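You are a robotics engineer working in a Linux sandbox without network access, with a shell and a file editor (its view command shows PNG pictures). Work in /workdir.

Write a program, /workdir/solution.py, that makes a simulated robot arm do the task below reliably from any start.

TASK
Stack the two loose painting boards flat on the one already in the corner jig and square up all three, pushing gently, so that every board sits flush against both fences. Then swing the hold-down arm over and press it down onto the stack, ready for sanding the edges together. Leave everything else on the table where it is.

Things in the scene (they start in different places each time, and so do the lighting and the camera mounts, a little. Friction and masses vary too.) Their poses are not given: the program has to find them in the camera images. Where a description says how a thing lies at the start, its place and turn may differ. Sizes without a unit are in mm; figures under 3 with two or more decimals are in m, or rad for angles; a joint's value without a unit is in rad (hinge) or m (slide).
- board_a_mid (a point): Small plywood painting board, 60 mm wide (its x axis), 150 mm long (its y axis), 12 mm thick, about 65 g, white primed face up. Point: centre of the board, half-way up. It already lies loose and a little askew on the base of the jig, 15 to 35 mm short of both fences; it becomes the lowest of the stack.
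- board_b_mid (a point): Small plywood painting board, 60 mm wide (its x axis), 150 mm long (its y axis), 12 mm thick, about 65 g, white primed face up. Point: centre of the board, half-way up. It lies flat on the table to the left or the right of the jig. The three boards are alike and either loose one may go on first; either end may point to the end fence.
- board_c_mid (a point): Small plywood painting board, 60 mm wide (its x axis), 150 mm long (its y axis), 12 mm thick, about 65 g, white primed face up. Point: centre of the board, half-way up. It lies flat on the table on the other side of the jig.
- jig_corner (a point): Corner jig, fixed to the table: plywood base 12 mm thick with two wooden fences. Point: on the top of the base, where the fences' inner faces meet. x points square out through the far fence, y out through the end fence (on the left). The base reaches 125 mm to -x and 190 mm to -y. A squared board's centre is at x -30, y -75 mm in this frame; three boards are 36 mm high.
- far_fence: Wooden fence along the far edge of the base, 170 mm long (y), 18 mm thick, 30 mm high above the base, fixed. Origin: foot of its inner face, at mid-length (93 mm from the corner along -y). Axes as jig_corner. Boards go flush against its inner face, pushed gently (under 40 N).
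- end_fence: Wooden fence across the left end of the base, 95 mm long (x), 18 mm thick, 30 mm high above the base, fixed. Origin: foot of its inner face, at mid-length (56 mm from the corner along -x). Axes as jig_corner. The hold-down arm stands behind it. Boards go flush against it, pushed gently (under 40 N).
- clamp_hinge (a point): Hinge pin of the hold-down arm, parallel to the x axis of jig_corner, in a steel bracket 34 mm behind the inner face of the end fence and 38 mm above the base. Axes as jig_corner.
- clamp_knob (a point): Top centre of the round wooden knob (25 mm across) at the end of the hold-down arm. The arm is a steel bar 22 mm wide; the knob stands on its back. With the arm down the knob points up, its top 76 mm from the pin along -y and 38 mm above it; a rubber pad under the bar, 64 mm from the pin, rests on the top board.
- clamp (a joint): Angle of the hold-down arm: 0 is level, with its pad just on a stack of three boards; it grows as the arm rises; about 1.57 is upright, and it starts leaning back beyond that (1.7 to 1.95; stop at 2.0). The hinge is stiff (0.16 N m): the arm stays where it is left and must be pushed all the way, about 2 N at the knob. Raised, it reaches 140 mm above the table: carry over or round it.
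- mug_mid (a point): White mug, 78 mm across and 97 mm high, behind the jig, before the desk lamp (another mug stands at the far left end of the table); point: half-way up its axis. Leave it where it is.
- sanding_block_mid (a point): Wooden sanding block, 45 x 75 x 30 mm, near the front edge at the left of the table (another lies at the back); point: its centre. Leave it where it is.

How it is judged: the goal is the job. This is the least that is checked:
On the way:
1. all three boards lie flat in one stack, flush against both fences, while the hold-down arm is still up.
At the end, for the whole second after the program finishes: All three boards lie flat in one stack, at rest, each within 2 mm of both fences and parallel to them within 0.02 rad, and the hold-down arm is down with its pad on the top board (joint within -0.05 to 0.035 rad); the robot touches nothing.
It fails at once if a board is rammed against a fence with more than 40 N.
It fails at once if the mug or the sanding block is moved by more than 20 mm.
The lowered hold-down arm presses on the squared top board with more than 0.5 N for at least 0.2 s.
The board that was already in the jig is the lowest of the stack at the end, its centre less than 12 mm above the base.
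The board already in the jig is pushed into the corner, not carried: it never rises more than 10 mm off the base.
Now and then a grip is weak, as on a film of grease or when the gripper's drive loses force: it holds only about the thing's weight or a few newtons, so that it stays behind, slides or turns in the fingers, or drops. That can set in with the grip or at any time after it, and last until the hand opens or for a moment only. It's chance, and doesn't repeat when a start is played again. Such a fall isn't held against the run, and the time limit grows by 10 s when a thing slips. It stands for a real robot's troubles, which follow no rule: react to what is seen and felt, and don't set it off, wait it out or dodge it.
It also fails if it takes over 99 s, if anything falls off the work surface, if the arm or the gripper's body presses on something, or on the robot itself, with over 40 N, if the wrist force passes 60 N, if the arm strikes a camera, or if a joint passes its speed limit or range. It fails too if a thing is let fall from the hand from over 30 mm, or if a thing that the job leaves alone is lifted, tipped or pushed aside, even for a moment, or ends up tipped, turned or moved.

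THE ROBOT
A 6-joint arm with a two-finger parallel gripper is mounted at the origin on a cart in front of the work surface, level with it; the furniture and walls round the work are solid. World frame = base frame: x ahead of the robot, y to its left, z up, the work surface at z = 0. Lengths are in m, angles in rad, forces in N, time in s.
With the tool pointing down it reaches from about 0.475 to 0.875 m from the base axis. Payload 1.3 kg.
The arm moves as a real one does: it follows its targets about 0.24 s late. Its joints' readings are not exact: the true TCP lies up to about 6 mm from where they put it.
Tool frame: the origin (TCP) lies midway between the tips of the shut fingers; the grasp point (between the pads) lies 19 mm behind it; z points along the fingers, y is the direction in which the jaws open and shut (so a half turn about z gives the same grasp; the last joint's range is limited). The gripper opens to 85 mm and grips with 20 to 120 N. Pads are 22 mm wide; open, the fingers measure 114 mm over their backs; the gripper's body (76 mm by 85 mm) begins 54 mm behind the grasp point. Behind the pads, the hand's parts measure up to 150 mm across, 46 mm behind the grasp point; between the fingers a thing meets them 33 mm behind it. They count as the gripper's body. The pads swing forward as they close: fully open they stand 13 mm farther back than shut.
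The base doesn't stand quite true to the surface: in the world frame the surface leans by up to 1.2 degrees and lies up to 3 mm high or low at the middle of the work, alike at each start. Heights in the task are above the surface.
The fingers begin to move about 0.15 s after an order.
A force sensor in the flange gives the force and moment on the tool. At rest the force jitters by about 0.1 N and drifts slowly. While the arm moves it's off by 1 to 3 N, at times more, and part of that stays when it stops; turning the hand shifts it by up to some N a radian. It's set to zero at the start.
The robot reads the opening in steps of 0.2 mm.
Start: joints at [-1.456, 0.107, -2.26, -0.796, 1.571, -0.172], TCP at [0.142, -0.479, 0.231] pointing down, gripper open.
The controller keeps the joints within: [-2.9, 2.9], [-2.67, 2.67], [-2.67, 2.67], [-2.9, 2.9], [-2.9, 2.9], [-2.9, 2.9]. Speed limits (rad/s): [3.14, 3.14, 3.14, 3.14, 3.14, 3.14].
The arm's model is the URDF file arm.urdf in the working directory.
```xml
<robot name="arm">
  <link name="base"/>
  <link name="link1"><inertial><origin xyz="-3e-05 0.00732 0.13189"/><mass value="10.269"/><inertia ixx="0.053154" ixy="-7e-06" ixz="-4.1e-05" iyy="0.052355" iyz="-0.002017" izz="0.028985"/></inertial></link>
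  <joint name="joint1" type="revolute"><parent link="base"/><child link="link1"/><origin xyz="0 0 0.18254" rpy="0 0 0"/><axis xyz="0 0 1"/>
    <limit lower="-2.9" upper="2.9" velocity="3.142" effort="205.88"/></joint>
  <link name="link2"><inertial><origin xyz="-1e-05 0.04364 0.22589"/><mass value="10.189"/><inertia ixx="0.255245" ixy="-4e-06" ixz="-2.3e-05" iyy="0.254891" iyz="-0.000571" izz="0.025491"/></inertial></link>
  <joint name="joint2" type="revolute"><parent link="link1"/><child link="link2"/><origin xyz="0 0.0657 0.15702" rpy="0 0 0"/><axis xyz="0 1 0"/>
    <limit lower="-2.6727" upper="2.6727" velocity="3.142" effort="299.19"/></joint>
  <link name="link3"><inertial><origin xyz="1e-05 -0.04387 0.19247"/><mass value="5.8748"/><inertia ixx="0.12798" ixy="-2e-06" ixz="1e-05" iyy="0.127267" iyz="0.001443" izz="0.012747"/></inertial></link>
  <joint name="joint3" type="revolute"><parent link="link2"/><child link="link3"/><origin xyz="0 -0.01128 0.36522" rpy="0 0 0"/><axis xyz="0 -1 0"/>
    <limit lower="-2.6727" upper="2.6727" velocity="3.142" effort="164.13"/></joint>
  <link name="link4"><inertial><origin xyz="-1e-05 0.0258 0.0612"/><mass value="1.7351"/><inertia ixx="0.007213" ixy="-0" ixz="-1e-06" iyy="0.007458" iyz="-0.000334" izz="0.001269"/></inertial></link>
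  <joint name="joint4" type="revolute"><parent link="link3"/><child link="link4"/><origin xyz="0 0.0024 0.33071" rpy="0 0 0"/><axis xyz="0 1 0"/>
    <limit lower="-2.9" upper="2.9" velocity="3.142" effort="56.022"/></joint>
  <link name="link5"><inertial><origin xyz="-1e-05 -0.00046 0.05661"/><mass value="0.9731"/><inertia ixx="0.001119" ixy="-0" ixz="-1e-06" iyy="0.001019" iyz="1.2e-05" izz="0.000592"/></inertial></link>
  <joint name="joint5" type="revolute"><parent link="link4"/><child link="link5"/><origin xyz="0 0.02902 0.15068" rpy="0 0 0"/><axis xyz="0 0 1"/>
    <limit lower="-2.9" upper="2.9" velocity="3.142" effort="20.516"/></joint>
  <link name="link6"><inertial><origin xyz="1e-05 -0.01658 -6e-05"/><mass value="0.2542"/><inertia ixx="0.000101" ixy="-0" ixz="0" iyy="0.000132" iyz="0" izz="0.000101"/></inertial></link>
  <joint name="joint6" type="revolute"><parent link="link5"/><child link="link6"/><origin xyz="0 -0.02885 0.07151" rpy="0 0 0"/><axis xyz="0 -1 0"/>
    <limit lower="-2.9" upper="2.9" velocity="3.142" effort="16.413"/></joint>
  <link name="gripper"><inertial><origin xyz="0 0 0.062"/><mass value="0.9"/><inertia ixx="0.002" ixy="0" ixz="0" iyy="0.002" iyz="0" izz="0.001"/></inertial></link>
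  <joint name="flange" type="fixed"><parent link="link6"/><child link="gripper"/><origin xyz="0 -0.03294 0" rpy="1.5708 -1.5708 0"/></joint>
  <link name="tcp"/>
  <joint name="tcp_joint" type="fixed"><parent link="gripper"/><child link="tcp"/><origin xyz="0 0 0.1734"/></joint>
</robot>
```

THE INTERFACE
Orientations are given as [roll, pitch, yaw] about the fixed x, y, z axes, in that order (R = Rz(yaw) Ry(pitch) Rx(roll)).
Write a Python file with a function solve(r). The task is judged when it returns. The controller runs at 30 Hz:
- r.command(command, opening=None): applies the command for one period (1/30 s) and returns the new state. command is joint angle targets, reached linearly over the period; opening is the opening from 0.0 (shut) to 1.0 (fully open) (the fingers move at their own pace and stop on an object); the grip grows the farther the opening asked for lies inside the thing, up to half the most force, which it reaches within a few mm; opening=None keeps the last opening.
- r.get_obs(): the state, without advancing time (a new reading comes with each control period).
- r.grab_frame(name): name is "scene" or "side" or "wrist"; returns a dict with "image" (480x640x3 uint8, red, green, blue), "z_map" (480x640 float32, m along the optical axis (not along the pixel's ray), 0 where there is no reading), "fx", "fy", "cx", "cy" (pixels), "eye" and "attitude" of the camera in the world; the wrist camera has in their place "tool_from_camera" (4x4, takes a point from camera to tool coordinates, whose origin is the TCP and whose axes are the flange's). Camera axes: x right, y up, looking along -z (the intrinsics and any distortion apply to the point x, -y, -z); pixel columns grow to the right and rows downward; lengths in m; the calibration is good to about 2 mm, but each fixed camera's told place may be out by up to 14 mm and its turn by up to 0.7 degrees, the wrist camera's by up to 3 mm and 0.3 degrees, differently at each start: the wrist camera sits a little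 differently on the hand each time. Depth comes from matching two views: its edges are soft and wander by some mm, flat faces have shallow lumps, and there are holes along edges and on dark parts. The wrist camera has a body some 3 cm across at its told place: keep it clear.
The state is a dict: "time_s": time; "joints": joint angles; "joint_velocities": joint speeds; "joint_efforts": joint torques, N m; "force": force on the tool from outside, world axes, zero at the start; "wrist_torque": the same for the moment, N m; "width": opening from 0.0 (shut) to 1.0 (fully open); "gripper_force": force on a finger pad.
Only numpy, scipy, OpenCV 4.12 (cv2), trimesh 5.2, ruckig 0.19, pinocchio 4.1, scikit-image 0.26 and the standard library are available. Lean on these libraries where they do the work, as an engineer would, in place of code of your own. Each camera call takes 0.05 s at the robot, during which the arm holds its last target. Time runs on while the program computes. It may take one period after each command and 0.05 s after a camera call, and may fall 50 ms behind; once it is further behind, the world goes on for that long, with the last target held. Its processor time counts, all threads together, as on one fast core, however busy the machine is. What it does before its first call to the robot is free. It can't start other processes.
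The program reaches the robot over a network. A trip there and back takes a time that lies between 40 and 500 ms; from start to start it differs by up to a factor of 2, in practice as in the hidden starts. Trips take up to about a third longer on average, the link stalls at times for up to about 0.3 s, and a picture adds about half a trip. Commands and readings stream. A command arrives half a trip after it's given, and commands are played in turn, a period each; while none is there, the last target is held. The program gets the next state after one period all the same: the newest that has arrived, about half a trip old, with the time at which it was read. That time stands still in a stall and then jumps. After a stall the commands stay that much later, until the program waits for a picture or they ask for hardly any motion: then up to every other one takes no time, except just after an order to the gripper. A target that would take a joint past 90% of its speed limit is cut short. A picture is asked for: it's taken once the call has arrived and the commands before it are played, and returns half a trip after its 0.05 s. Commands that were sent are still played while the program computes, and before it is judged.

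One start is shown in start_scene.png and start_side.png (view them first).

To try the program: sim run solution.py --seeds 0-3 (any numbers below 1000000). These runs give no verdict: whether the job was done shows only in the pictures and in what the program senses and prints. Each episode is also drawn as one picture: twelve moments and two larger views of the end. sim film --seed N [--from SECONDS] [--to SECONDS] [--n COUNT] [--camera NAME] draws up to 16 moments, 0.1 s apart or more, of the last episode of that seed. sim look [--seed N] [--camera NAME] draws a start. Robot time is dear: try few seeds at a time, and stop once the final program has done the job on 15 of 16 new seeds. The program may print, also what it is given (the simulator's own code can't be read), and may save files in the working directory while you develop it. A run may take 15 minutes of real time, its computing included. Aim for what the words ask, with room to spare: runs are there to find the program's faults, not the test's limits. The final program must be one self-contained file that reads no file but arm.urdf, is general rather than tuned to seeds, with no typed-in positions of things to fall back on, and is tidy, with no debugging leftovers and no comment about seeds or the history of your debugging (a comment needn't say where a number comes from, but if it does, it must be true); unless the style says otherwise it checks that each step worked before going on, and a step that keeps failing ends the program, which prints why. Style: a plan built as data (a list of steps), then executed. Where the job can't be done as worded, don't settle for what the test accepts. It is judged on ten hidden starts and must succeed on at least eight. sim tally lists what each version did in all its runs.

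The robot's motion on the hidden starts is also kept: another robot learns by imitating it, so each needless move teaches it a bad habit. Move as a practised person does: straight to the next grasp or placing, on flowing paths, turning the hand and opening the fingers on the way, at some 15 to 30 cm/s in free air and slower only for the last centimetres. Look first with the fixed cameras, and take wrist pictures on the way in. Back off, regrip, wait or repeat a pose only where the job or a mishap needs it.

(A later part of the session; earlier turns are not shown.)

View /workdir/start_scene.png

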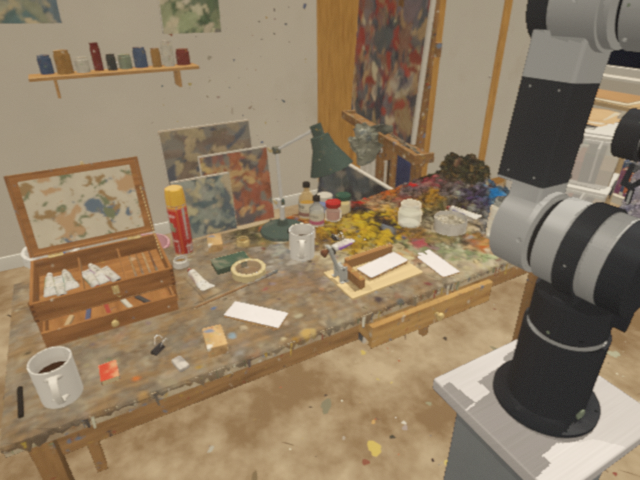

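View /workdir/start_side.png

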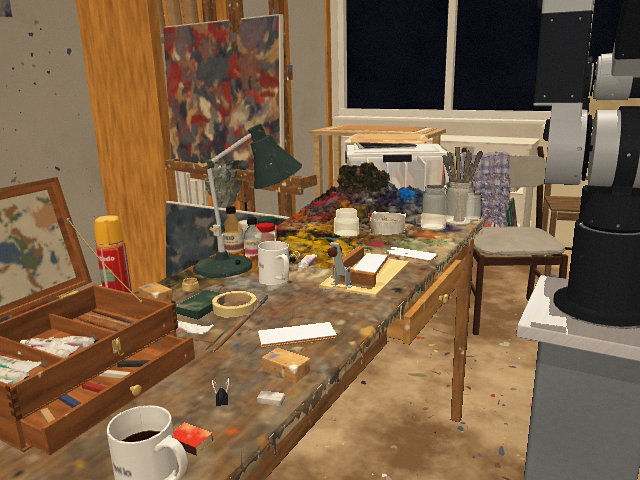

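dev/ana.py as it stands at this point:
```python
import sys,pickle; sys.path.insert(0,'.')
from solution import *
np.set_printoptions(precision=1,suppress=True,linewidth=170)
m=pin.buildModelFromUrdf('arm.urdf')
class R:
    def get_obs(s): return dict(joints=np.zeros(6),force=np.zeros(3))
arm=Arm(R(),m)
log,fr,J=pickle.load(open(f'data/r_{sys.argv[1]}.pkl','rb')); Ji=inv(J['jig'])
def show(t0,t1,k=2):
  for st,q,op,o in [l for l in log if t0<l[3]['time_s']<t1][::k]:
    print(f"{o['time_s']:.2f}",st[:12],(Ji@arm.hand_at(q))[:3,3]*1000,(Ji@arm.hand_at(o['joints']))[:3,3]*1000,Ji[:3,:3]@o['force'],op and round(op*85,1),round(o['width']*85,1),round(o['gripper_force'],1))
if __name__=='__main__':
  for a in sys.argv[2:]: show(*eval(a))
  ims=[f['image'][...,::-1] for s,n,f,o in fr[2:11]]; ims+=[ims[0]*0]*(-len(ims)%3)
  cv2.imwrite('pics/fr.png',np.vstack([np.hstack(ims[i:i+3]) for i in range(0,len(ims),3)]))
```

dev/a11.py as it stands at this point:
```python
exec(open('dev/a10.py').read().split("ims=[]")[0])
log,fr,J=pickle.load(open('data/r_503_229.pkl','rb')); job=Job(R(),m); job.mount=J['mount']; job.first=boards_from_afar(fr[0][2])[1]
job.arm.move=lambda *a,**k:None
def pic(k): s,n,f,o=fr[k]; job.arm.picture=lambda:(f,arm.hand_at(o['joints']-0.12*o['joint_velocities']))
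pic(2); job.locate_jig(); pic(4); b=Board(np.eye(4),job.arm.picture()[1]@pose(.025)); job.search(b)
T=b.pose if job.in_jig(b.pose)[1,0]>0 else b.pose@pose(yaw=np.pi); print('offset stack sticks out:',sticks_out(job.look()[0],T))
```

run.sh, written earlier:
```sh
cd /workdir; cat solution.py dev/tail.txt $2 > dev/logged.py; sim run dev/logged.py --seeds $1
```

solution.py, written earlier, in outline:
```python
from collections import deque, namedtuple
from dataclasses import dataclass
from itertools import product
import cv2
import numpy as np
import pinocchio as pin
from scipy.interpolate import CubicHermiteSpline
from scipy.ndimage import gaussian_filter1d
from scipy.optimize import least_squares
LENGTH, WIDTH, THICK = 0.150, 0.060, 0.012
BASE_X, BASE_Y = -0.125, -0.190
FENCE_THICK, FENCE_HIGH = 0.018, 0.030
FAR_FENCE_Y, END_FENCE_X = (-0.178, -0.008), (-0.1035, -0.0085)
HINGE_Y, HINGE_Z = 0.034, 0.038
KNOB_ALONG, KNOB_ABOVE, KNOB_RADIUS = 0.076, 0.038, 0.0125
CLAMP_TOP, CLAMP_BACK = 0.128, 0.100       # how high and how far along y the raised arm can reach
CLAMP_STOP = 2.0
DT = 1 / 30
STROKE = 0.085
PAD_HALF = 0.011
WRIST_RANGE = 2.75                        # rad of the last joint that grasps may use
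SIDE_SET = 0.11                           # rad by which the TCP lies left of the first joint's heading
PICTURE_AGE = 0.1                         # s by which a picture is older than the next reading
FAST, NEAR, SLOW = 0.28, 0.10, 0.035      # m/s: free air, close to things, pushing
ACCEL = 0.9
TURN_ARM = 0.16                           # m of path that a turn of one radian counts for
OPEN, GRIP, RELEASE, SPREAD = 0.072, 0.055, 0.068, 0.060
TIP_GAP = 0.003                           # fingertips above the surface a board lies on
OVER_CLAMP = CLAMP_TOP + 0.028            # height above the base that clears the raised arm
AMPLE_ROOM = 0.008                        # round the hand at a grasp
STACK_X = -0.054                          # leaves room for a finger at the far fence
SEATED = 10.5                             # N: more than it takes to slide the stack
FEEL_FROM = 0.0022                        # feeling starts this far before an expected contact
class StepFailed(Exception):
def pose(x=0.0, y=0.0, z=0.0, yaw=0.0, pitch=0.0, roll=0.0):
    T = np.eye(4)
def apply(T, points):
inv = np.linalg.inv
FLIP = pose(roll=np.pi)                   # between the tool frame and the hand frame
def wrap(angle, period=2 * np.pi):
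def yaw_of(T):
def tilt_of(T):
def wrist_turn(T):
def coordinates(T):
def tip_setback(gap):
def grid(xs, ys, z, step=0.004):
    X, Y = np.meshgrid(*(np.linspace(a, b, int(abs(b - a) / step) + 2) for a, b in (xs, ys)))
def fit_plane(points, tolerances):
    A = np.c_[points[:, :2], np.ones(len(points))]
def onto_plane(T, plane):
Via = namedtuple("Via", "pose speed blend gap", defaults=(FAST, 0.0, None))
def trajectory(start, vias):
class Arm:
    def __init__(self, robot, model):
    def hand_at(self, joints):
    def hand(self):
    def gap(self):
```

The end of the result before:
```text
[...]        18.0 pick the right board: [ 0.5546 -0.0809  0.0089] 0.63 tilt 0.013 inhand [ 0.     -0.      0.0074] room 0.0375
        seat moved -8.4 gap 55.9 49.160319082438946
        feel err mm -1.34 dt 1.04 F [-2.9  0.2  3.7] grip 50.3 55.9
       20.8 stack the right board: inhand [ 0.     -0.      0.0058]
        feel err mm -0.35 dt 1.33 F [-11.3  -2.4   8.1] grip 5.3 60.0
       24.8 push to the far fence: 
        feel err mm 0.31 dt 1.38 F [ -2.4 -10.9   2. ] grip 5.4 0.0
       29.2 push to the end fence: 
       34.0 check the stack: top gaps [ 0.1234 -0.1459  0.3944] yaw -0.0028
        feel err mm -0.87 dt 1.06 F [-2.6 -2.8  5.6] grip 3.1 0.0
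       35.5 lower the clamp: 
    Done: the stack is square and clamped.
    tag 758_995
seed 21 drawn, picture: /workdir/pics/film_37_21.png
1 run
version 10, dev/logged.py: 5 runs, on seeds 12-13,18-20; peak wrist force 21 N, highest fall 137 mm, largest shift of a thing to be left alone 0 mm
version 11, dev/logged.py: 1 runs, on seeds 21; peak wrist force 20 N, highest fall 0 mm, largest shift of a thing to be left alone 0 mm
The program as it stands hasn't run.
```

```bash
cd /workdir && python dev/ana.py 758_995 17.1,18.1,2; sim run solution.py --seeds 100-103; sim tally | tail -2
```

```text
17.12 pick the rig [ -15.5 -326.1   -6.9] [ -15.2 -326.3   -5.5] [-1.4  0.8  0.8] 55.0 71.5 0.0
17.21 pick the rig [ -15.5 -326.1   -6.9] [ -15.1 -326.3   -5.8] [-3.6  0.9  5.4] 55.0 59.1 6.6
17.26 stack the ri [ -15.5 -326.1   -6.5] [ -14.5 -326.4   -5. ] [-4.1  1.   4.2] None 56.1 53.8
17.34 stack the ri [ -15.5 -326.1   -4.2] [ -14.2 -326.5   -4.9] [-5.7  2.7  8.4] None 55.9 50.7
17.39 stack the ri [ -15.5 -326.1    1.1] [ -14.2 -326.4   -4.9] [-5.9  1.7  9.3] None 55.9 50.7
17.47 stack the ri [ -15.5 -326.1    7.9] [ -14.2 -326.3   -5.3] [0.3 1.3 0.9] None 55.9 55.0
17.54 stack the ri [ -15.5 -326.1   16.6] [ -14.8 -326.3   -5.9] [-1.4  0.7 -0.7] None 58.8 12.0
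17.59 stack the ri [ -15.5 -326.1   28.7] [ -14.9 -326.2   -5.8] [-1.4  0.6 -0.5] None 58.9 10.3
17.67 stack the ri [ -15.6 -325.5   42.2] [ -15.6 -325.9   -3.7] [-1.4 -0.1 -1. ] None 55.5 0.2
17.74 stack the ri [ -16.1 -322.3   50.9] [ -15.7 -325.9    1.6] [-1.4  0.1 -0.5] None 55.0 0.0
17.81 stack the ri [ -16.7 -318.7   55.2] [ -15.6 -325.8    8.4] [-2.5  0.8 -0.3] None 55.0 0.0
17.88 stack the ri [ -17.1 -316.1   56.9] [ -15.4 -325.8   17.5] [-1.6  1.2 -0.4] None 55.0 0.0
17.93 stack the ri [ -17.2 -315.6   57.2] [ -15.1 -325.9   26.9] [-1.7 -0.7 -0.8] None 55.0 0.0
18.01 pick the rig [ -17.3 -315.6   57.3] [ -14.3 -324.9   39.1] [ 0.3 -0.9  0.8] 72.0 55.0 0.0
18.07 pick the rig [ -17.6 -316.    58.3] [ -14.2 -322.8   47.4] [-1.6  0.2  0.9] 72.0 55.0 0.0
seed 100: ran (40.88 s, 0.06 s of it while the program computed)
  peaks (forces smoothed over 0.04 s; joint_speed as a share of its limit): {'wrist_N': 19.5, 'joint_speed': 0.54}
  printed:
    Done: the stack is square and clamped.
seed 101: ran (39.77 s, 0.05 s of it while the program computed)
  peaks (forces smoothed over 0.04 s; joint_speed as a share of its limit): {'wrist_N': 18.84, 'joint_speed': 0.53}
  printed:
    Done: the stack is square and clamped.
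seed 102: ran (40.38 s, 0.12 s of it while the program computed)
  peaks (forces smoothed over 0.04 s; joint_speed as a share of its limit): {'wrist_N': 17.87, 'joint_speed': 0.54}
  printed:
    Done: the stack is square and clamped.
seed 103: ran (39.25 s, 0.06 s of it while the program computed)
  peaks (forces smoothed over 0.04 s; joint_speed as a share of its limit): {'wrist_N': 16.52, 'joint_speed': 0.55}
  printed:
    Done: the stack is square and clamped.
seed 100 drawn, picture: /workdir/pics/film_41_100.png
seed 101 drawn, picture: /workdir/pics/film_41_101.png
seed 102 drawn, picture: /workdir/pics/film_41_102.png
seed 103 drawn, picture: /workdir/pics/film_41_103.png
4 run
version 11, dev/logged.py: 1 runs, on seeds 21; peak wrist force 20 N, highest fall 0 mm, largest shift of a thing to be left alone 0 mm
version 12, solution.py as it stands: 4 runs, on seeds 100-103; peak wrist force 20 N, highest fall 0 mm, largest shift of a thing to be left alone 0 mm
```

```bash
cd /workdir && sim run solution.py --seeds 104-109; sim tally | tail -1
```

```text
seed 104: ran (41.16 s, 0.05 s of it while the program computed)
  peaks (forces smoothed over 0.04 s; joint_speed as a share of its limit): {'wrist_N': 18.8, 'joint_speed': 0.53}
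  printed:
    Done: the stack is square and clamped.
seed 105: ran (38.67 s, 0.06 s of it while the program computed)
  peaks (forces smoothed over 0.04 s; joint_speed as a share of its limit): {'wrist_N': 17.22, 'joint_speed': 0.54}
  printed:
    Done: the stack is square and clamped.
seed 106: ran (9.92 s, 0.42 s of it while the program computed)
  peaks (forces smoothed over 0.04 s; joint_speed as a share of its limit): {'wrist_N': 1.18, 'joint_speed': 0.19}
  printed:
    Could not locate the jig: the jig's fences are not clear. Trying again.
    Could not locate the jig: the jig's fences are not clear. Trying again.
    Could not locate the jig: the jig's fences are not clear. Trying again.
    Stopped: could not locate the jig in 4 tries: the jig's fences are not clear.
seed 107: ran (43.99 s, 0.07 s of it while the program computed)
  peaks (forces smoothed over 0.04 s; joint_speed as a share of its limit): {'wrist_N': 18.24, 'joint_speed': 0.55}
  printed:
    Could not stack the left board: the board slipped out of the fingers. Trying again.
    Done: the stack is square and clamped.
seed 108: ran (38.82 s, 0.05 s of it while the program computed)
  peaks (forces smoothed over 0.04 s; joint_speed as a share of its limit): {'wrist_N': 19.51, 'joint_speed': 0.54}
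  printed:
    Done: the stack is square and clamped.
seed 109: ran (39.51 s, 0.06 s of it while the program computed)
  peaks (forces smoothed over 0.04 s; joint_speed as a share of its limit): {'wrist_N': 16.5, 'joint_speed': 0.54}
  printed:
    Done: the stack is square and clamped.
seed 104 drawn, picture: /workdir/pics/film_47_104.png
seed 105 drawn, picture: /workdir/pics/film_47_105.png
seed 106 drawn, picture: /workdir/pics/film_47_106.png
seed 107 drawn, picture: /workdir/pics/film_47_107.png
seed 108 drawn, picture: /workdir/pics/film_47_108.png
seed 109 drawn, picture: /workdir/pics/film_47_109.png
6 run
version 12, solution.py as it stands: 10 runs, on seeds 100-109; peak wrist force 20 N, highest fall 0 mm, largest shift of a thing to be left alone 0 mm
```

View /workdir/pics/film_47_106.png

```bash
cd /workdir && sh dev/run.sh 106; cat dev/a8.py
```

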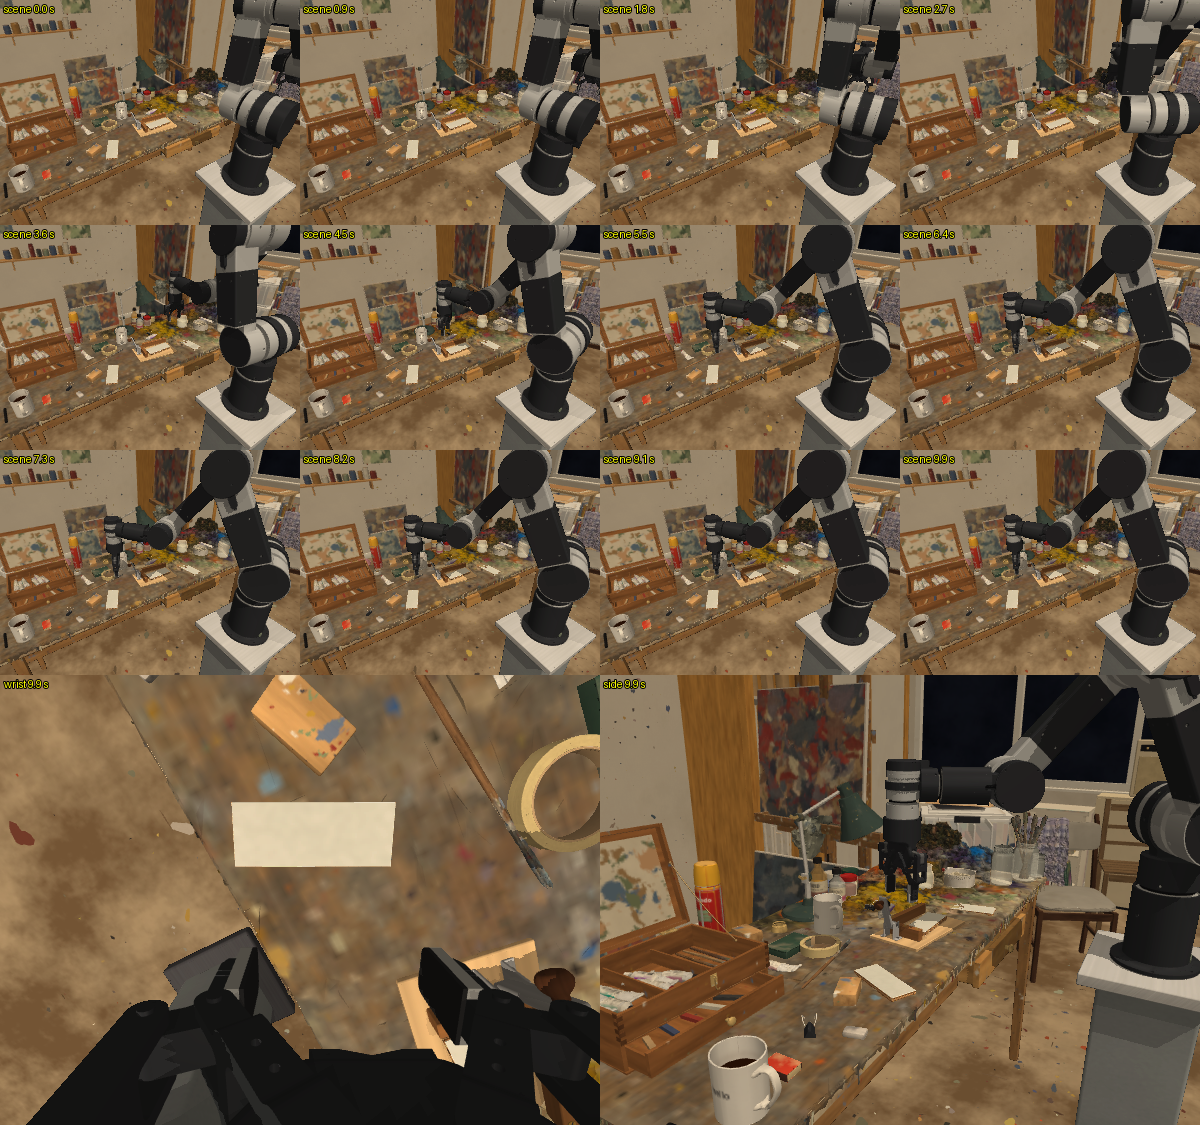

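```text
seed 106: ran (9.78 s, 0.28 s of it while the program computed)
  peaks (forces smoothed over 0.04 s; joint_speed as a share of its limit): {'wrist_N': 1.18, 'joint_speed': 0.19}
  printed:
        0.0 survey the table: 
        0.0 locate the jig: 
    Could not locate the jig: the jig's fences are not clear. Trying again.
        5.6 locate the jig: 
    Could not locate the jig: the jig's fences are not clear. Trying again.
        6.5 locate the jig: 
    Could not locate the jig: the jig's fences are not clear. Trying again.
        7.5 locate the jig: 
    Stopped: could not locate the jig in 4 tries: the jig's fences are not clear.
    tag 507_049
seed 106 drawn, picture: /workdir/pics/film_48_106.png
1 run
import sys,pickle,glob,time; sys.path.insert(0,'.')
import solution as S
from solution import *
np.set_printoptions(precision=2,suppress=True,linewidth=170)
m=pin.buildModelFromUrdf('arm.urdf')
class R:
    def get_obs(s): return dict(joints=np.zeros(6),force=np.zeros(3))
arm=Arm(R(),m); _fo=S.fit_outlines; SH=[]
def fo(*a,**k):
    r=_fo(*a,**k); SH.append(round(r[1],2)); return r
S.fit_outlines=fo
for fn in sorted(glob.glob('data/r_*')):
    log,fr,J=pickle.load(open(fn,'rb')); job=Job(R(),m); job.mount=J['mount']; B=boards_from_afar(fr[0][2]); job.first=B[1]
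    job.arm.move=lambda *a,**k:None
    for s,n,f,o in fr[2:]:
        job.arm.picture=lambda:(f,arm.hand_at(o['joints']-0.12*o['joint_velocities'])); SH.clear(); t=time.process_time(); x=''
        try:
            if 'locate' in s:
                job.depth_scale=1; job.locate_jig(); v,P,C=job.look()
                x=(job.jig[:3,3]*1000,round(yaw_of(job.jig),4),round(job.depth_scale,4),[(inv(job.jig)@_fo(v,job.jig,[o],reaches=(3,2))[0])[:2,3]*1000 for o in(FENCE_FEET,BASE_RIM,FENCE_BACKS)])
            elif 'pick' in s:
                v,P,C=job.look(); T=find_board(v,job.at_height(B[0 if 'right' in s else 2],0),P,C); x=T[:3,3]*1000,round(yaw_of(T),3),round(job.in_jig(T)[2,3]*1000,1)
            elif 'check' in s:
                job.stack=[pose(-.03,-.075,.012*k,np.pi/2) for k in(1,2,3)]
                try: job.check_stack()
                finally: T=job.stack[-1]; x=(T[:3,3]+[.03,.075,-.036])*1000,round(yaw_of(T)-np.pi/2,4)
            else: continue
        except StepFailed as e: x=(x,e)
        print(fn[7:14],s,*x,SH,'%.2f s'%(time.process_time()-t))
```

```bash
cd /workdir && cat > dev/a11.py <<'E'
import sys,pickle,glob,os; sys.path.insert(0,'.')
import solution as S
from solution import *
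np.set_printoptions(precision=3,suppress=True,linewidth=170)
_m=S.match_template; M=[]
def mt(*a,**k):
    k['count']=5; r=_m(*a,**k); M[:]=r; return r[:3]
S.match_template=mt
fs=[(fn,pickle.load(open(fn,'rb'))[1][0][2]) for fn in sorted(glob.glob('data/r_*'),key=os.path.getmtime)]
for fn,f in fs:
    B=boards_from_afar(f); print(fn[7:14],*[f"{s:.2f}({T[0,3]+.6:.2f},{T[1,3]:.2f})" for s,T in M])
v=View(f,pose(*f['eye'],*f['attitude'][::-1])); im=cv2.resize(f['image'][...,::-1],None,fx=2,fy=2)
for s,T in M:
    p=v.project(apply(pose(.6)@T,[(x*.075,y*.03,.012) for x,y in((1,1),(1,-1),(-1,-1),(-1,1))]))*2
    cv2.polylines(im,[p.astype(np.int32)],True,(0,0,255))
cv2.imwrite('pics/o.png',im)
E
python dev/a11.py; ls data | grep -v '^r_'
```

View /workdir/pics/o.png

```text
699_885 0.67(0.56,0.39) 0.52(0.48,-0.21) 0.44(0.53,0.09) 0.35(0.65,-0.42) 0.34(0.72,0.48)
502_092 0.66(0.51,-0.15) 0.63(0.55,0.42) 0.51(0.58,0.05) 0.35(0.76,0.49) 0.28(0.71,0.07)
592_212 0.62(0.50,0.36) 0.58(0.53,-0.18) 0.41(0.54,0.03) 0.38(0.76,0.50) 0.33(0.67,-0.42)
594_163 0.67(0.56,0.32) 0.52(0.49,-0.10) 0.52(0.54,0.04) 0.41(0.75,0.50) 0.37(0.66,-0.43)
650_080 0.66(0.57,0.31) 0.59(0.51,-0.21) 0.44(0.51,0.01) 0.38(0.70,0.09) 0.36(0.74,0.50)
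771_946 0.68(0.50,0.38) 0.62(0.48,-0.12) 0.52(0.55,0.04) 0.40(0.66,-0.42) 0.38(0.74,0.51)
782_250 0.70(0.50,0.34) 0.56(0.47,-0.17) 0.55(0.53,0.07) 0.40(0.73,0.50) 0.39(0.65,-0.42)
859_018 0.67(0.49,0.26) 0.53(0.48,-0.24) 0.52(0.53,0.02) 0.42(0.74,0.49) 0.35(0.65,-0.43)
503_229 0.64(0.53,0.36) 0.57(0.52,0.03) 0.42(0.49,-0.21) 0.40(0.76,0.51) 0.39(0.71,0.09)
802_126 0.70(0.52,0.40) 0.56(0.60,0.08) 0.51(0.49,-0.25) 0.41(0.72,0.07) 0.40(0.76,0.49)
831_169 0.63(0.53,0.40) 0.55(0.49,-0.12) 0.46(0.56,0.07) 0.34(0.74,0.49) 0.32(0.65,-0.43)
841_142 0.64(0.56,0.05) 0.64(0.58,0.42) 0.62(0.49,-0.19) 0.35(0.66,-0.42) 0.30(0.73,0.49)
666_105 0.67(0.52,0.34) 0.55(0.51,-0.18) 0.53(0.57,0.04) 0.37(0.75,0.51) 0.31(0.67,-0.42)
911_030 0.62(0.50,0.40) 0.56(0.55,0.08) 0.52(0.48,-0.23) 0.33(0.73,0.48) 0.32(0.64,-0.43)
578_041 0.69(0.57,0.38) 0.58(0.49,-0.20) 0.44(0.51,0.03) 0.33(0.76,0.51) 0.31(0.68,-0.42)
709_899 0.63(0.55,0.46) 0.57(0.51,-0.21) 0.47(0.55,0.05) 0.36(0.75,0.50) 0.28(0.69,-0.42)
692_126 0.69(0.51,0.40) 0.51(0.47,-0.23) 0.47(0.51,0.09) 0.41(0.73,0.49) 0.34(0.66,-0.42)
551_101 0.65(0.48,0.39) 0.58(0.48,-0.24) 0.49(0.56,0.11) 0.34(0.75,0.49) 0.33(0.66,-0.43)
825_981 0.67(0.48,0.37) 0.49(0.51,0.08) 0.47(0.51,-0.18) 0.39(0.74,0.48) 0.31(0.70,0.06)
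671_921 0.67(0.49,0.42) 0.58(0.48,-0.21) 0.46(0.53,0.11) 0.37(0.73,0.51) 0.33(0.66,-0.42)
625_041 0.63(0.52,0.41) 0.58(0.52,-0.20) 0.56(0.55,0.03) 0.39(0.76,0.48) 0.34(0.66,-0.45)
758_995 0.65(0.53,0.42) 0.48(0.51,0.14) 0.42(0.55,-0.09) 0.40(0.75,0.49) 0.37(0.66,-0.43)
507_049 0.66(0.51,0.43) 0.45(0.57,0.11) 0.42(0.75,0.49) 0.40(0.71,0.08) 0.38(0.65,-0.32)
p1_0.pkl
p1_1.pkl
s0_0_998.pkl
s0_1_997.pkl
s0_2_1000.pkl
s0_3_995.pkl
s0_4_1028.pkl
s0_5_1031.pkl
```

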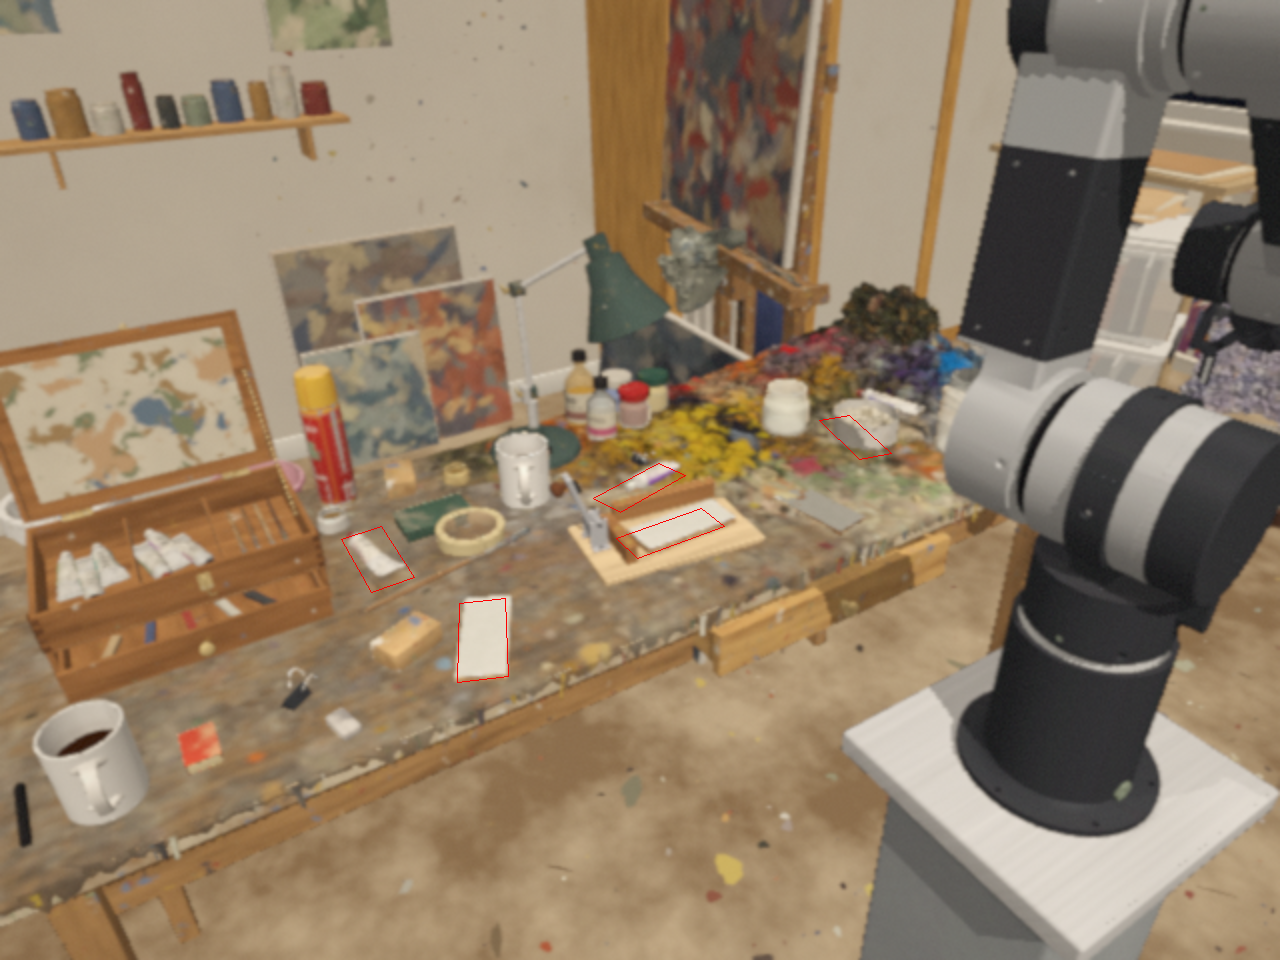

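```bash
cd /workdir && cat dev/probe0.py; for s in $(seq 200 239); do sim look --seed $s --camera scene >/dev/null; done; ls pics | grep look | tr '\n' ' '; python -c "
import cv2,pickle,glob,numpy as np
print(cv2.imread('pics/look_200.png').shape, cv2.imread('pics/look_5.png').shape)
E=[]
for fn in glob.glob('data/r_*'):
    f=pickle.load(open(fn,'rb'))[1][0][2]; E.append(np.r_[f['eye'],f['attitude'],f['fx'],f['cx'],f['cy']])
print(np.mean(E,0).round(3),np.std(E,0).round(3))
d=pickle.load(open('data/s0_0_998.pkl','rb')); print(type(d), d.keys() if isinstance(d,dict) else len(d))
"
```

```text
import pickle, time, os, numpy as np
def solve(r):
    o=r.get_obs(); print(o)
    d={'obs':o}
    for n in ('scene','side','wrist'):
        d[n]=r.grab_frame(n); print(n, r.get_obs()['time_s'], {k:v for k,v in d[n].items() if k not in('image','z_map')})
    k=len([f for f in os.listdir('/workdir/data') if f.startswith('s0_')])
    pickle.dump(d,open(f'/workdir/data/s0_{k}_{os.getpid()}.pkl','wb'))
look_1.png look_10.png look_11.png look_12.png look_13.png look_14.png look_15.png look_16.png look_17.png look_18.png look_19.png look_2.png look_20.png look_21.png look_22.png look_23.png look_24.png look_25.png look_26.png look_27.png look_28.png look_29.png look_3.png look_30.png look_31.png look_32.png look_33.png look_34.png look_35.png look_36.png look_37.png look_38.png look_39.png look_4.png look_40.png look_41.png look_42.png look_43.png look_44.png look_45.png look_46.png look_47.png look_48.png look_49.png look_5.png look_50.png look_51.png look_52.png look_53.png look_54.png look_55.png look_56.png look_57.png look_58.png look_59.png look_6.png look_60.png look_61.png look_62.png look_63.png look_64.png look_65.png look_66.png look_67.png look_7.png look_8.png look_9.png 
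[ WARN:0@0.019] global loadsave.cpp:275 findDecoder imread_('pics/look_200.png'): can't open/read file: check file path/integrity
Traceback (most recent call last):
  File "<string>", line 3, in <module>
    print(cv2.imread('pics/look_200.png').shape, cv2.imread('pics/look_5.png').shape)
          ^^^^^^^^^^^^^^^^^^^^^^^^^^^^^^^^^^^^^
AttributeError: 'NoneType' object has no attribute 'shape'
```

```bash
cd /workdir && python -c "
import cv2,pickle,glob,numpy as np
print([(i,cv2.imread(f'pics/look_{i}.png').shape[:2]) for i in range(1,68)])
E=[]
for fn in glob.glob('data/r_*'):
    f=pickle.load(open(fn,'rb'))[1][0][2]; E.append(np.r_[f['eye'],f['attitude'],f['fx'],f['cx'],f['cy']])
print(np.mean(E,0).round(3),np.std(E,0).round(3))
ims=[cv2.imread(f'pics/look_{i}.png') for i in range(28,68)]
h,w=ims[0].shape[:2]
ims=[cv2.resize(im,(640,480))[190:380,150:500] for im in ims]
cv2.imwrite('pics/many.png',np.vstack([np.hstack(ims[i:i+5]) for i in range(0,40,5)]))
"
```

View /workdir/pics/many.png

```text
[(1, (480, 640)), (2, (480, 640)), (3, (480, 640)), (4, (480, 640)), (5, (480, 640)), (6, (480, 640)), (7, (480, 640)), (8, (480, 640)), (9, (480, 640)), (10, (480, 640)), (11, (480, 640)), (12, (480, 640)), (13, (480, 640)), (14, (480, 640)), (15, (480, 640)), (16, (480, 640)), (17, (480, 640)), (18, (480, 640)), (19, (480, 640)), (20, (480, 640)), (21, (480, 640)), (22, (480, 640)), (23, (480, 640)), (24, (480, 640)), (25, (480, 640)), (26, (480, 640)), (27, (480, 640)), (28, (480, 640)), (29, (480, 640)), (30, (480, 640)), (31, (480, 640)), (32, (480, 640)), (33, (480, 640)), (34, (480, 640)), (35, (480, 640)), (36, (480, 640)), (37, (480, 640)), (38, (480, 640)), (39, (480, 640)), (40, (480, 640)), (41, (480, 640)), (42, (480, 640)), (43, (480, 640)), (44, (480, 640)), (45, (480, 640)), (46, (480, 640)), (47, (480, 640)), (48, (480, 640)), (49, (480, 640)), (50, (480, 640)), (51, (480, 640)), (52, (480, 640)), (53, (480, 640)), (54, (480, 640)), (55, (480, 640)),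 (56, (480, 640)), (57, (480, 640)), (58, (480, 640)), (59, (480, 640)), (60, (480, 640)), (61, (480, 640)), (62, (480, 640)), (63, (480, 640)), (64, (480, 640)), (65, (480, 640)), (66, (480, 640)), (67, (480, 640))]
[-3.69000e-01  7.07000e-01  7.36000e-01  1.05700e+00  1.00000e-02
 -2.09100e+00  4.50531e+02  3.22829e+02  2.38442e+02] [0.012 0.01  0.012 0.013 0.015 0.019 0.    0.    0.   ]
```

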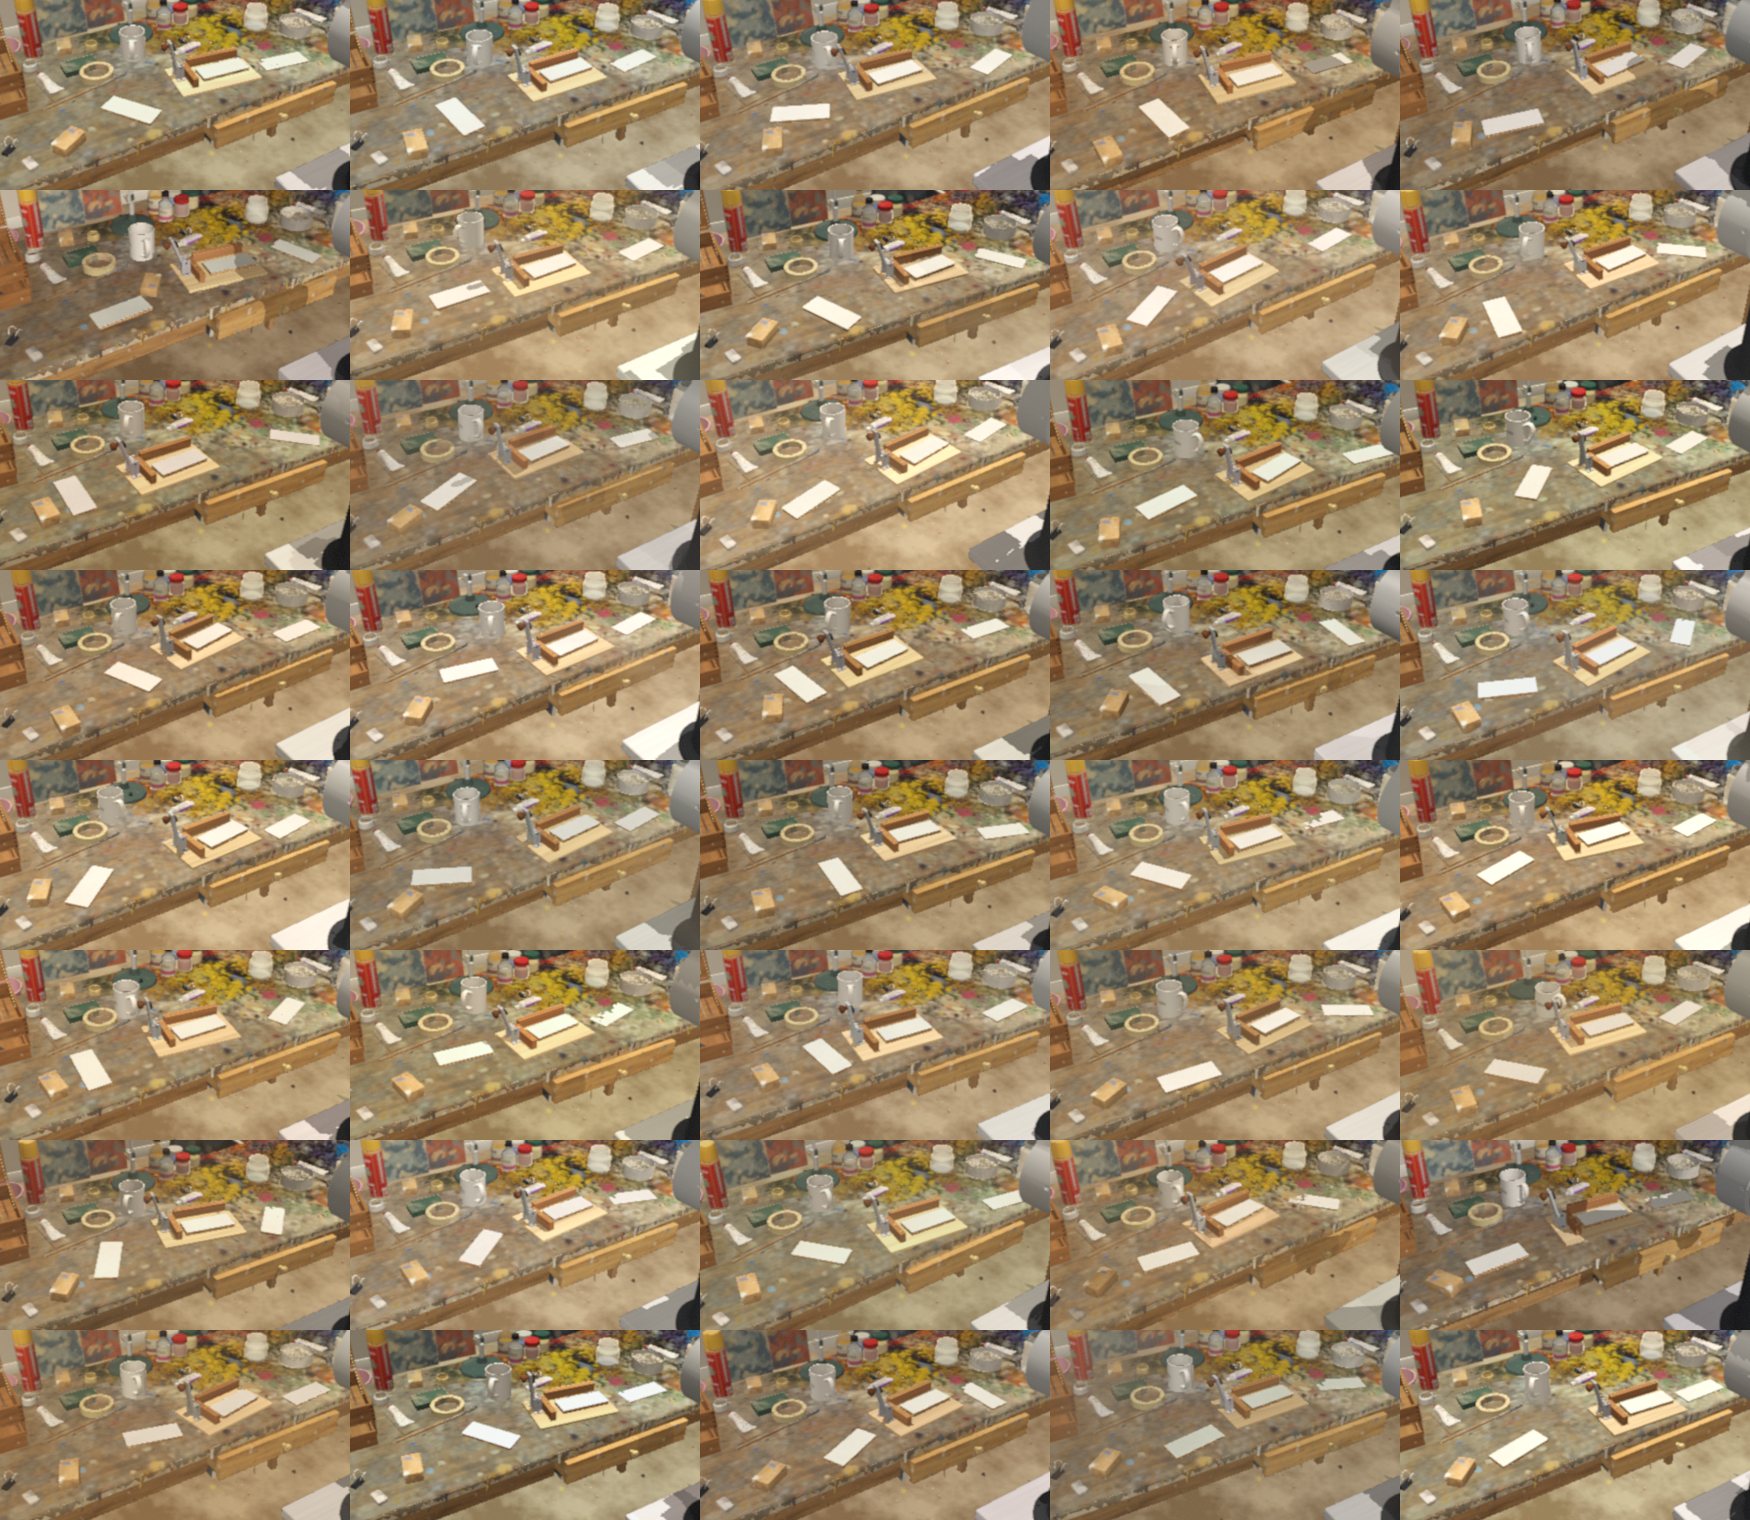

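```bash
cd /workdir && for s in $(seq 240 299); do sim look --seed $s --camera scene >/dev/null; done; cat > dev/a12.py <<'E'
import sys,pickle,glob,os,time; sys.path.insert(0,'.')
from solution import *
np.set_printoptions(precision=3,suppress=True,linewidth=170)
real=[(fn[7:14],pickle.load(open(fn,'rb'))[1][0][2]) for fn in sorted(glob.glob('data/r_*'),key=os.path.getmtime)]
real+=[(fn[5:9],pickle.load(open(fn,'rb'))['scene']) for fn in sorted(glob.glob('data/s0_*'))]
side=[(fn[5:9],pickle.load(open(fn,'rb'))['side']) for fn in sorted(glob.glob('data/s0_*'))]
nom=dict(real[0][1],eye=np.mean([f['eye'] for _,f in real],0),attitude=np.mean([f['attitude'] for _,f in real],0),z_map=np.zeros((480,640),np.float32))
looks=[(f'look{i}',dict(nom,image=cv2.imread(f'pics/look_{i}.png')[...,::-1].copy())) for i in range(28,128)]
pickle.dump((real,side,looks),open('data/survey.pk','wb'))
E
python dev/a12.py
cat > dev/a13.py <<'E'
import sys,pickle,time; sys.path.insert(0,'.')
from solution import *
real,side,looks=pickle.load(open('data/survey.pk','rb'))
def face_t(X,Y):
    f=np.clip((0.075-abs(X))/0.003+.5,0,1)*np.clip((0.03-abs(Y))/0.003+.5,0,1); return f/f.sum()
def survey(frame,cap=0.06,lam=1.0,neu=0.5,tall=1,cell=0.003,pal=0.0):
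    view=View(frame,pose(*frame['eye'],*frame['attitude'][::-1]))
    table=pose(0.6)
    if frame['z_map'].any():
        p,_=view.cloud(); p=apply(inv(table),p); p=p[box(p[:,0],p[:,1],(-.25,.25),(-.6,.6))&(abs(p[:,2])<.07)]
        table=onto_plane(table,fit_plane(p,(0.02,0.01,0.006,0.005)))
    top=table@pose(z=THICK)
    G=np.stack(np.mgrid[-0.3:0.3:cell,-0.65:0.65:cell,:1],-1)[:,:,0]
    W=apply(top,G); px=view.project(W).astype(np.float32); C=view.colours(px)
    g=np.array(np.gradient(whiteness(C))); s=np.hypot(*g); e=g/np.maximum(s,cap)
    flux=-(np.gradient(e[0],axis=0)+np.gradient(e[1],axis=1))*(LENGTH*WIDTH/(2*(LENGTH+WIDTH))/cell)
    v=flux-lam*np.minimum(s/cap,1)+neu*np.clip(np.log(C[...,BLUE]/C[...,RED])/0.5,-1,0)
    v+=pal*whiteness(C)
    d=cv2.remap(view.depth,px,None,cv2.INTER_NEAREST); v-=tall*((d>0)&(d<-apply(view.from_world,W)[...,2]*0.965))
    M=match_template(G.reshape(-1,3),v.ravel(),face_t,0.085,np.arange(0,np.pi,np.pi/36),(0.2,0.55),count=5,cell=cell)
    return [(s,top@T) for s,T in M],view
def ok(M):
    P=np.array(sorted([T[:2,3] for s,T in M[:3]],key=lambda p:p[1]))
    return (P[:,0]>.42).all() and (P[:,0]<.67).all() and -.36<P[0,1]<-.05 and -.05<P[1,1]<.2 and .22<P[2,1]<.52
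def ev(data,v=False,**k):
    R=[]
    for n,f in data:
        M,_=survey(f,**k); m=M[2][0]-M[3][0]; R.append((m if ok(M) else -1,n,M))
    R.sort(key=lambda r:r[0]); print(k,[(r[1],round(float(r[0]),2)) for r in R[:7]],'median %.2f'%R[len(R)//2][0])
    if v:
        for m,n,M in R[:8]: print('  ',n,*[f"{s:.2f}({T[0,3]:.2f},{T[1,3]:.2f})" for s,T in M])
    return R
if __name__=='__main__':
    t=time.process_time(); survey(real[0][1]); print(time.process_time()-t)
    ev(real,True); ev(side,True); ev(looks,True)
E
python dev/a13.py
```

```text
0.17464079
{} [('507_049', 0.07), ('758_995', 0.17), ('825_981', 0.2), ('831_169', 0.27), ('771_946', 0.3), ('s0_1', 0.3), ('502_092', 0.4)] median 0.52
   507_049 0.40(0.57,0.10) 0.36(0.50,0.44) -0.17(0.65,-0.34) -0.24(0.75,-0.24) -0.25(0.51,-0.11)
   758_995 0.56(0.51,0.13) 0.50(0.52,0.42) -0.09(0.55,-0.08) -0.25(0.46,-0.13) -0.27(0.64,-0.32)
   825_981 0.45(0.48,0.37) 0.44(0.51,0.07) 0.04(0.50,-0.16) -0.16(0.64,-0.33) -0.34(0.64,-0.44)
   831_169 0.39(0.52,0.40) 0.39(0.55,0.08) 0.12(0.49,-0.11) -0.15(0.64,-0.32) -0.29(0.74,-0.24)
   771_946 0.44(0.55,0.04) 0.38(0.49,0.38) 0.20(0.48,-0.11) -0.10(0.64,-0.31) -0.32(0.73,-0.23)
   s0_1 0.44(0.55,0.04) 0.38(0.49,0.38) 0.20(0.48,-0.11) -0.10(0.64,-0.31) -0.32(0.73,-0.23)
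   502_092 0.42(0.57,0.05) 0.36(0.55,0.43) 0.22(0.49,-0.14) -0.18(0.65,-0.32) -0.35(0.73,0.25)
   s0_0 0.42(0.57,0.05) 0.36(0.55,0.43) 0.22(0.49,-0.14) -0.18(0.65,-0.32) -0.35(0.73,0.25)
{} [('s0_1', 0.08), ('s0_4', 0.15), ('s0_0', 0.21), ('s0_3', 0.29), ('s0_5', 0.45), ('s0_2', 0.48)] median 0.29
   s0_1 0.19(0.50,0.39) 0.11(0.56,0.02) -0.07(0.47,-0.08) -0.14(0.53,-0.41) -0.16(0.64,-0.28)
   s0_4 0.15(0.55,0.03) 0.03(0.55,0.32) -0.14(0.50,-0.09) -0.30(0.52,-0.43) -0.40(0.62,-0.31)
   s0_0 0.19(0.53,0.43) 0.13(0.49,-0.13) -0.11(0.56,0.04) -0.32(0.63,-0.31) -0.41(0.74,0.30)
   s0_3 0.15(0.53,0.11) 0.05(0.48,-0.16) -0.04(0.56,0.41) -0.32(0.52,-0.42) -0.33(0.72,-0.21)
   s0_5 0.34(0.48,0.37) 0.19(0.52,0.02) 0.07(0.50,-0.16) -0.37(0.46,-0.39) -0.51(0.63,-0.30)
   s0_2 0.16(0.56,0.32) 0.11(0.48,-0.19) 0.06(0.50,-0.00) -0.42(0.53,-0.42) -0.47(0.78,0.31)
{} [('look31', -1.0), ('look41', -1.0), ('look51', -1.0), ('look54', -1.0), ('look61', -1.0), ('look62', -1.0), ('look74', -1.0)] median 0.17
   look31 0.46(0.57,0.07) 0.43(0.52,0.39) 0.23(0.40,-0.48) 0.17(0.51,-0.16) 0.10(0.79,-0.26)
   look41 0.48(0.49,0.38) 0.47(0.48,0.05) 0.25(0.40,-0.21) 0.05(0.40,-0.55) 0.04(0.72,-0.24)
   look51 0.48(0.55,0.07) 0.47(0.53,0.39) 0.21(0.40,-0.53) 0.12(0.50,-0.55) 0.08(0.44,-0.43)
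   look54 0.51(0.56,0.08) 0.45(0.57,0.36) 0.17(0.40,-0.47) 0.06(0.53,-0.11) -0.00(0.76,-0.23)
   look61 0.44(0.51,0.38) 0.44(0.60,0.11) 0.19(0.40,-0.47) 0.11(0.54,-0.13) 0.02(0.55,-0.55)
   look62 0.50(0.53,0.43) 0.28(0.40,-0.43) 0.28(0.47,-0.55) 0.23(0.57,0.07) 0.11(0.80,-0.24)
   look74 0.48(0.55,0.10) 0.41(0.53,0.44) 0.20(0.40,-0.55) 0.17(0.49,-0.19) 0.09(0.50,-0.54)
   look81 0.42(0.49,0.05) 0.31(0.46,0.32) 0.27(0.40,-0.51) 0.24(0.48,-0.20) 0.11(0.73,-0.25)
```

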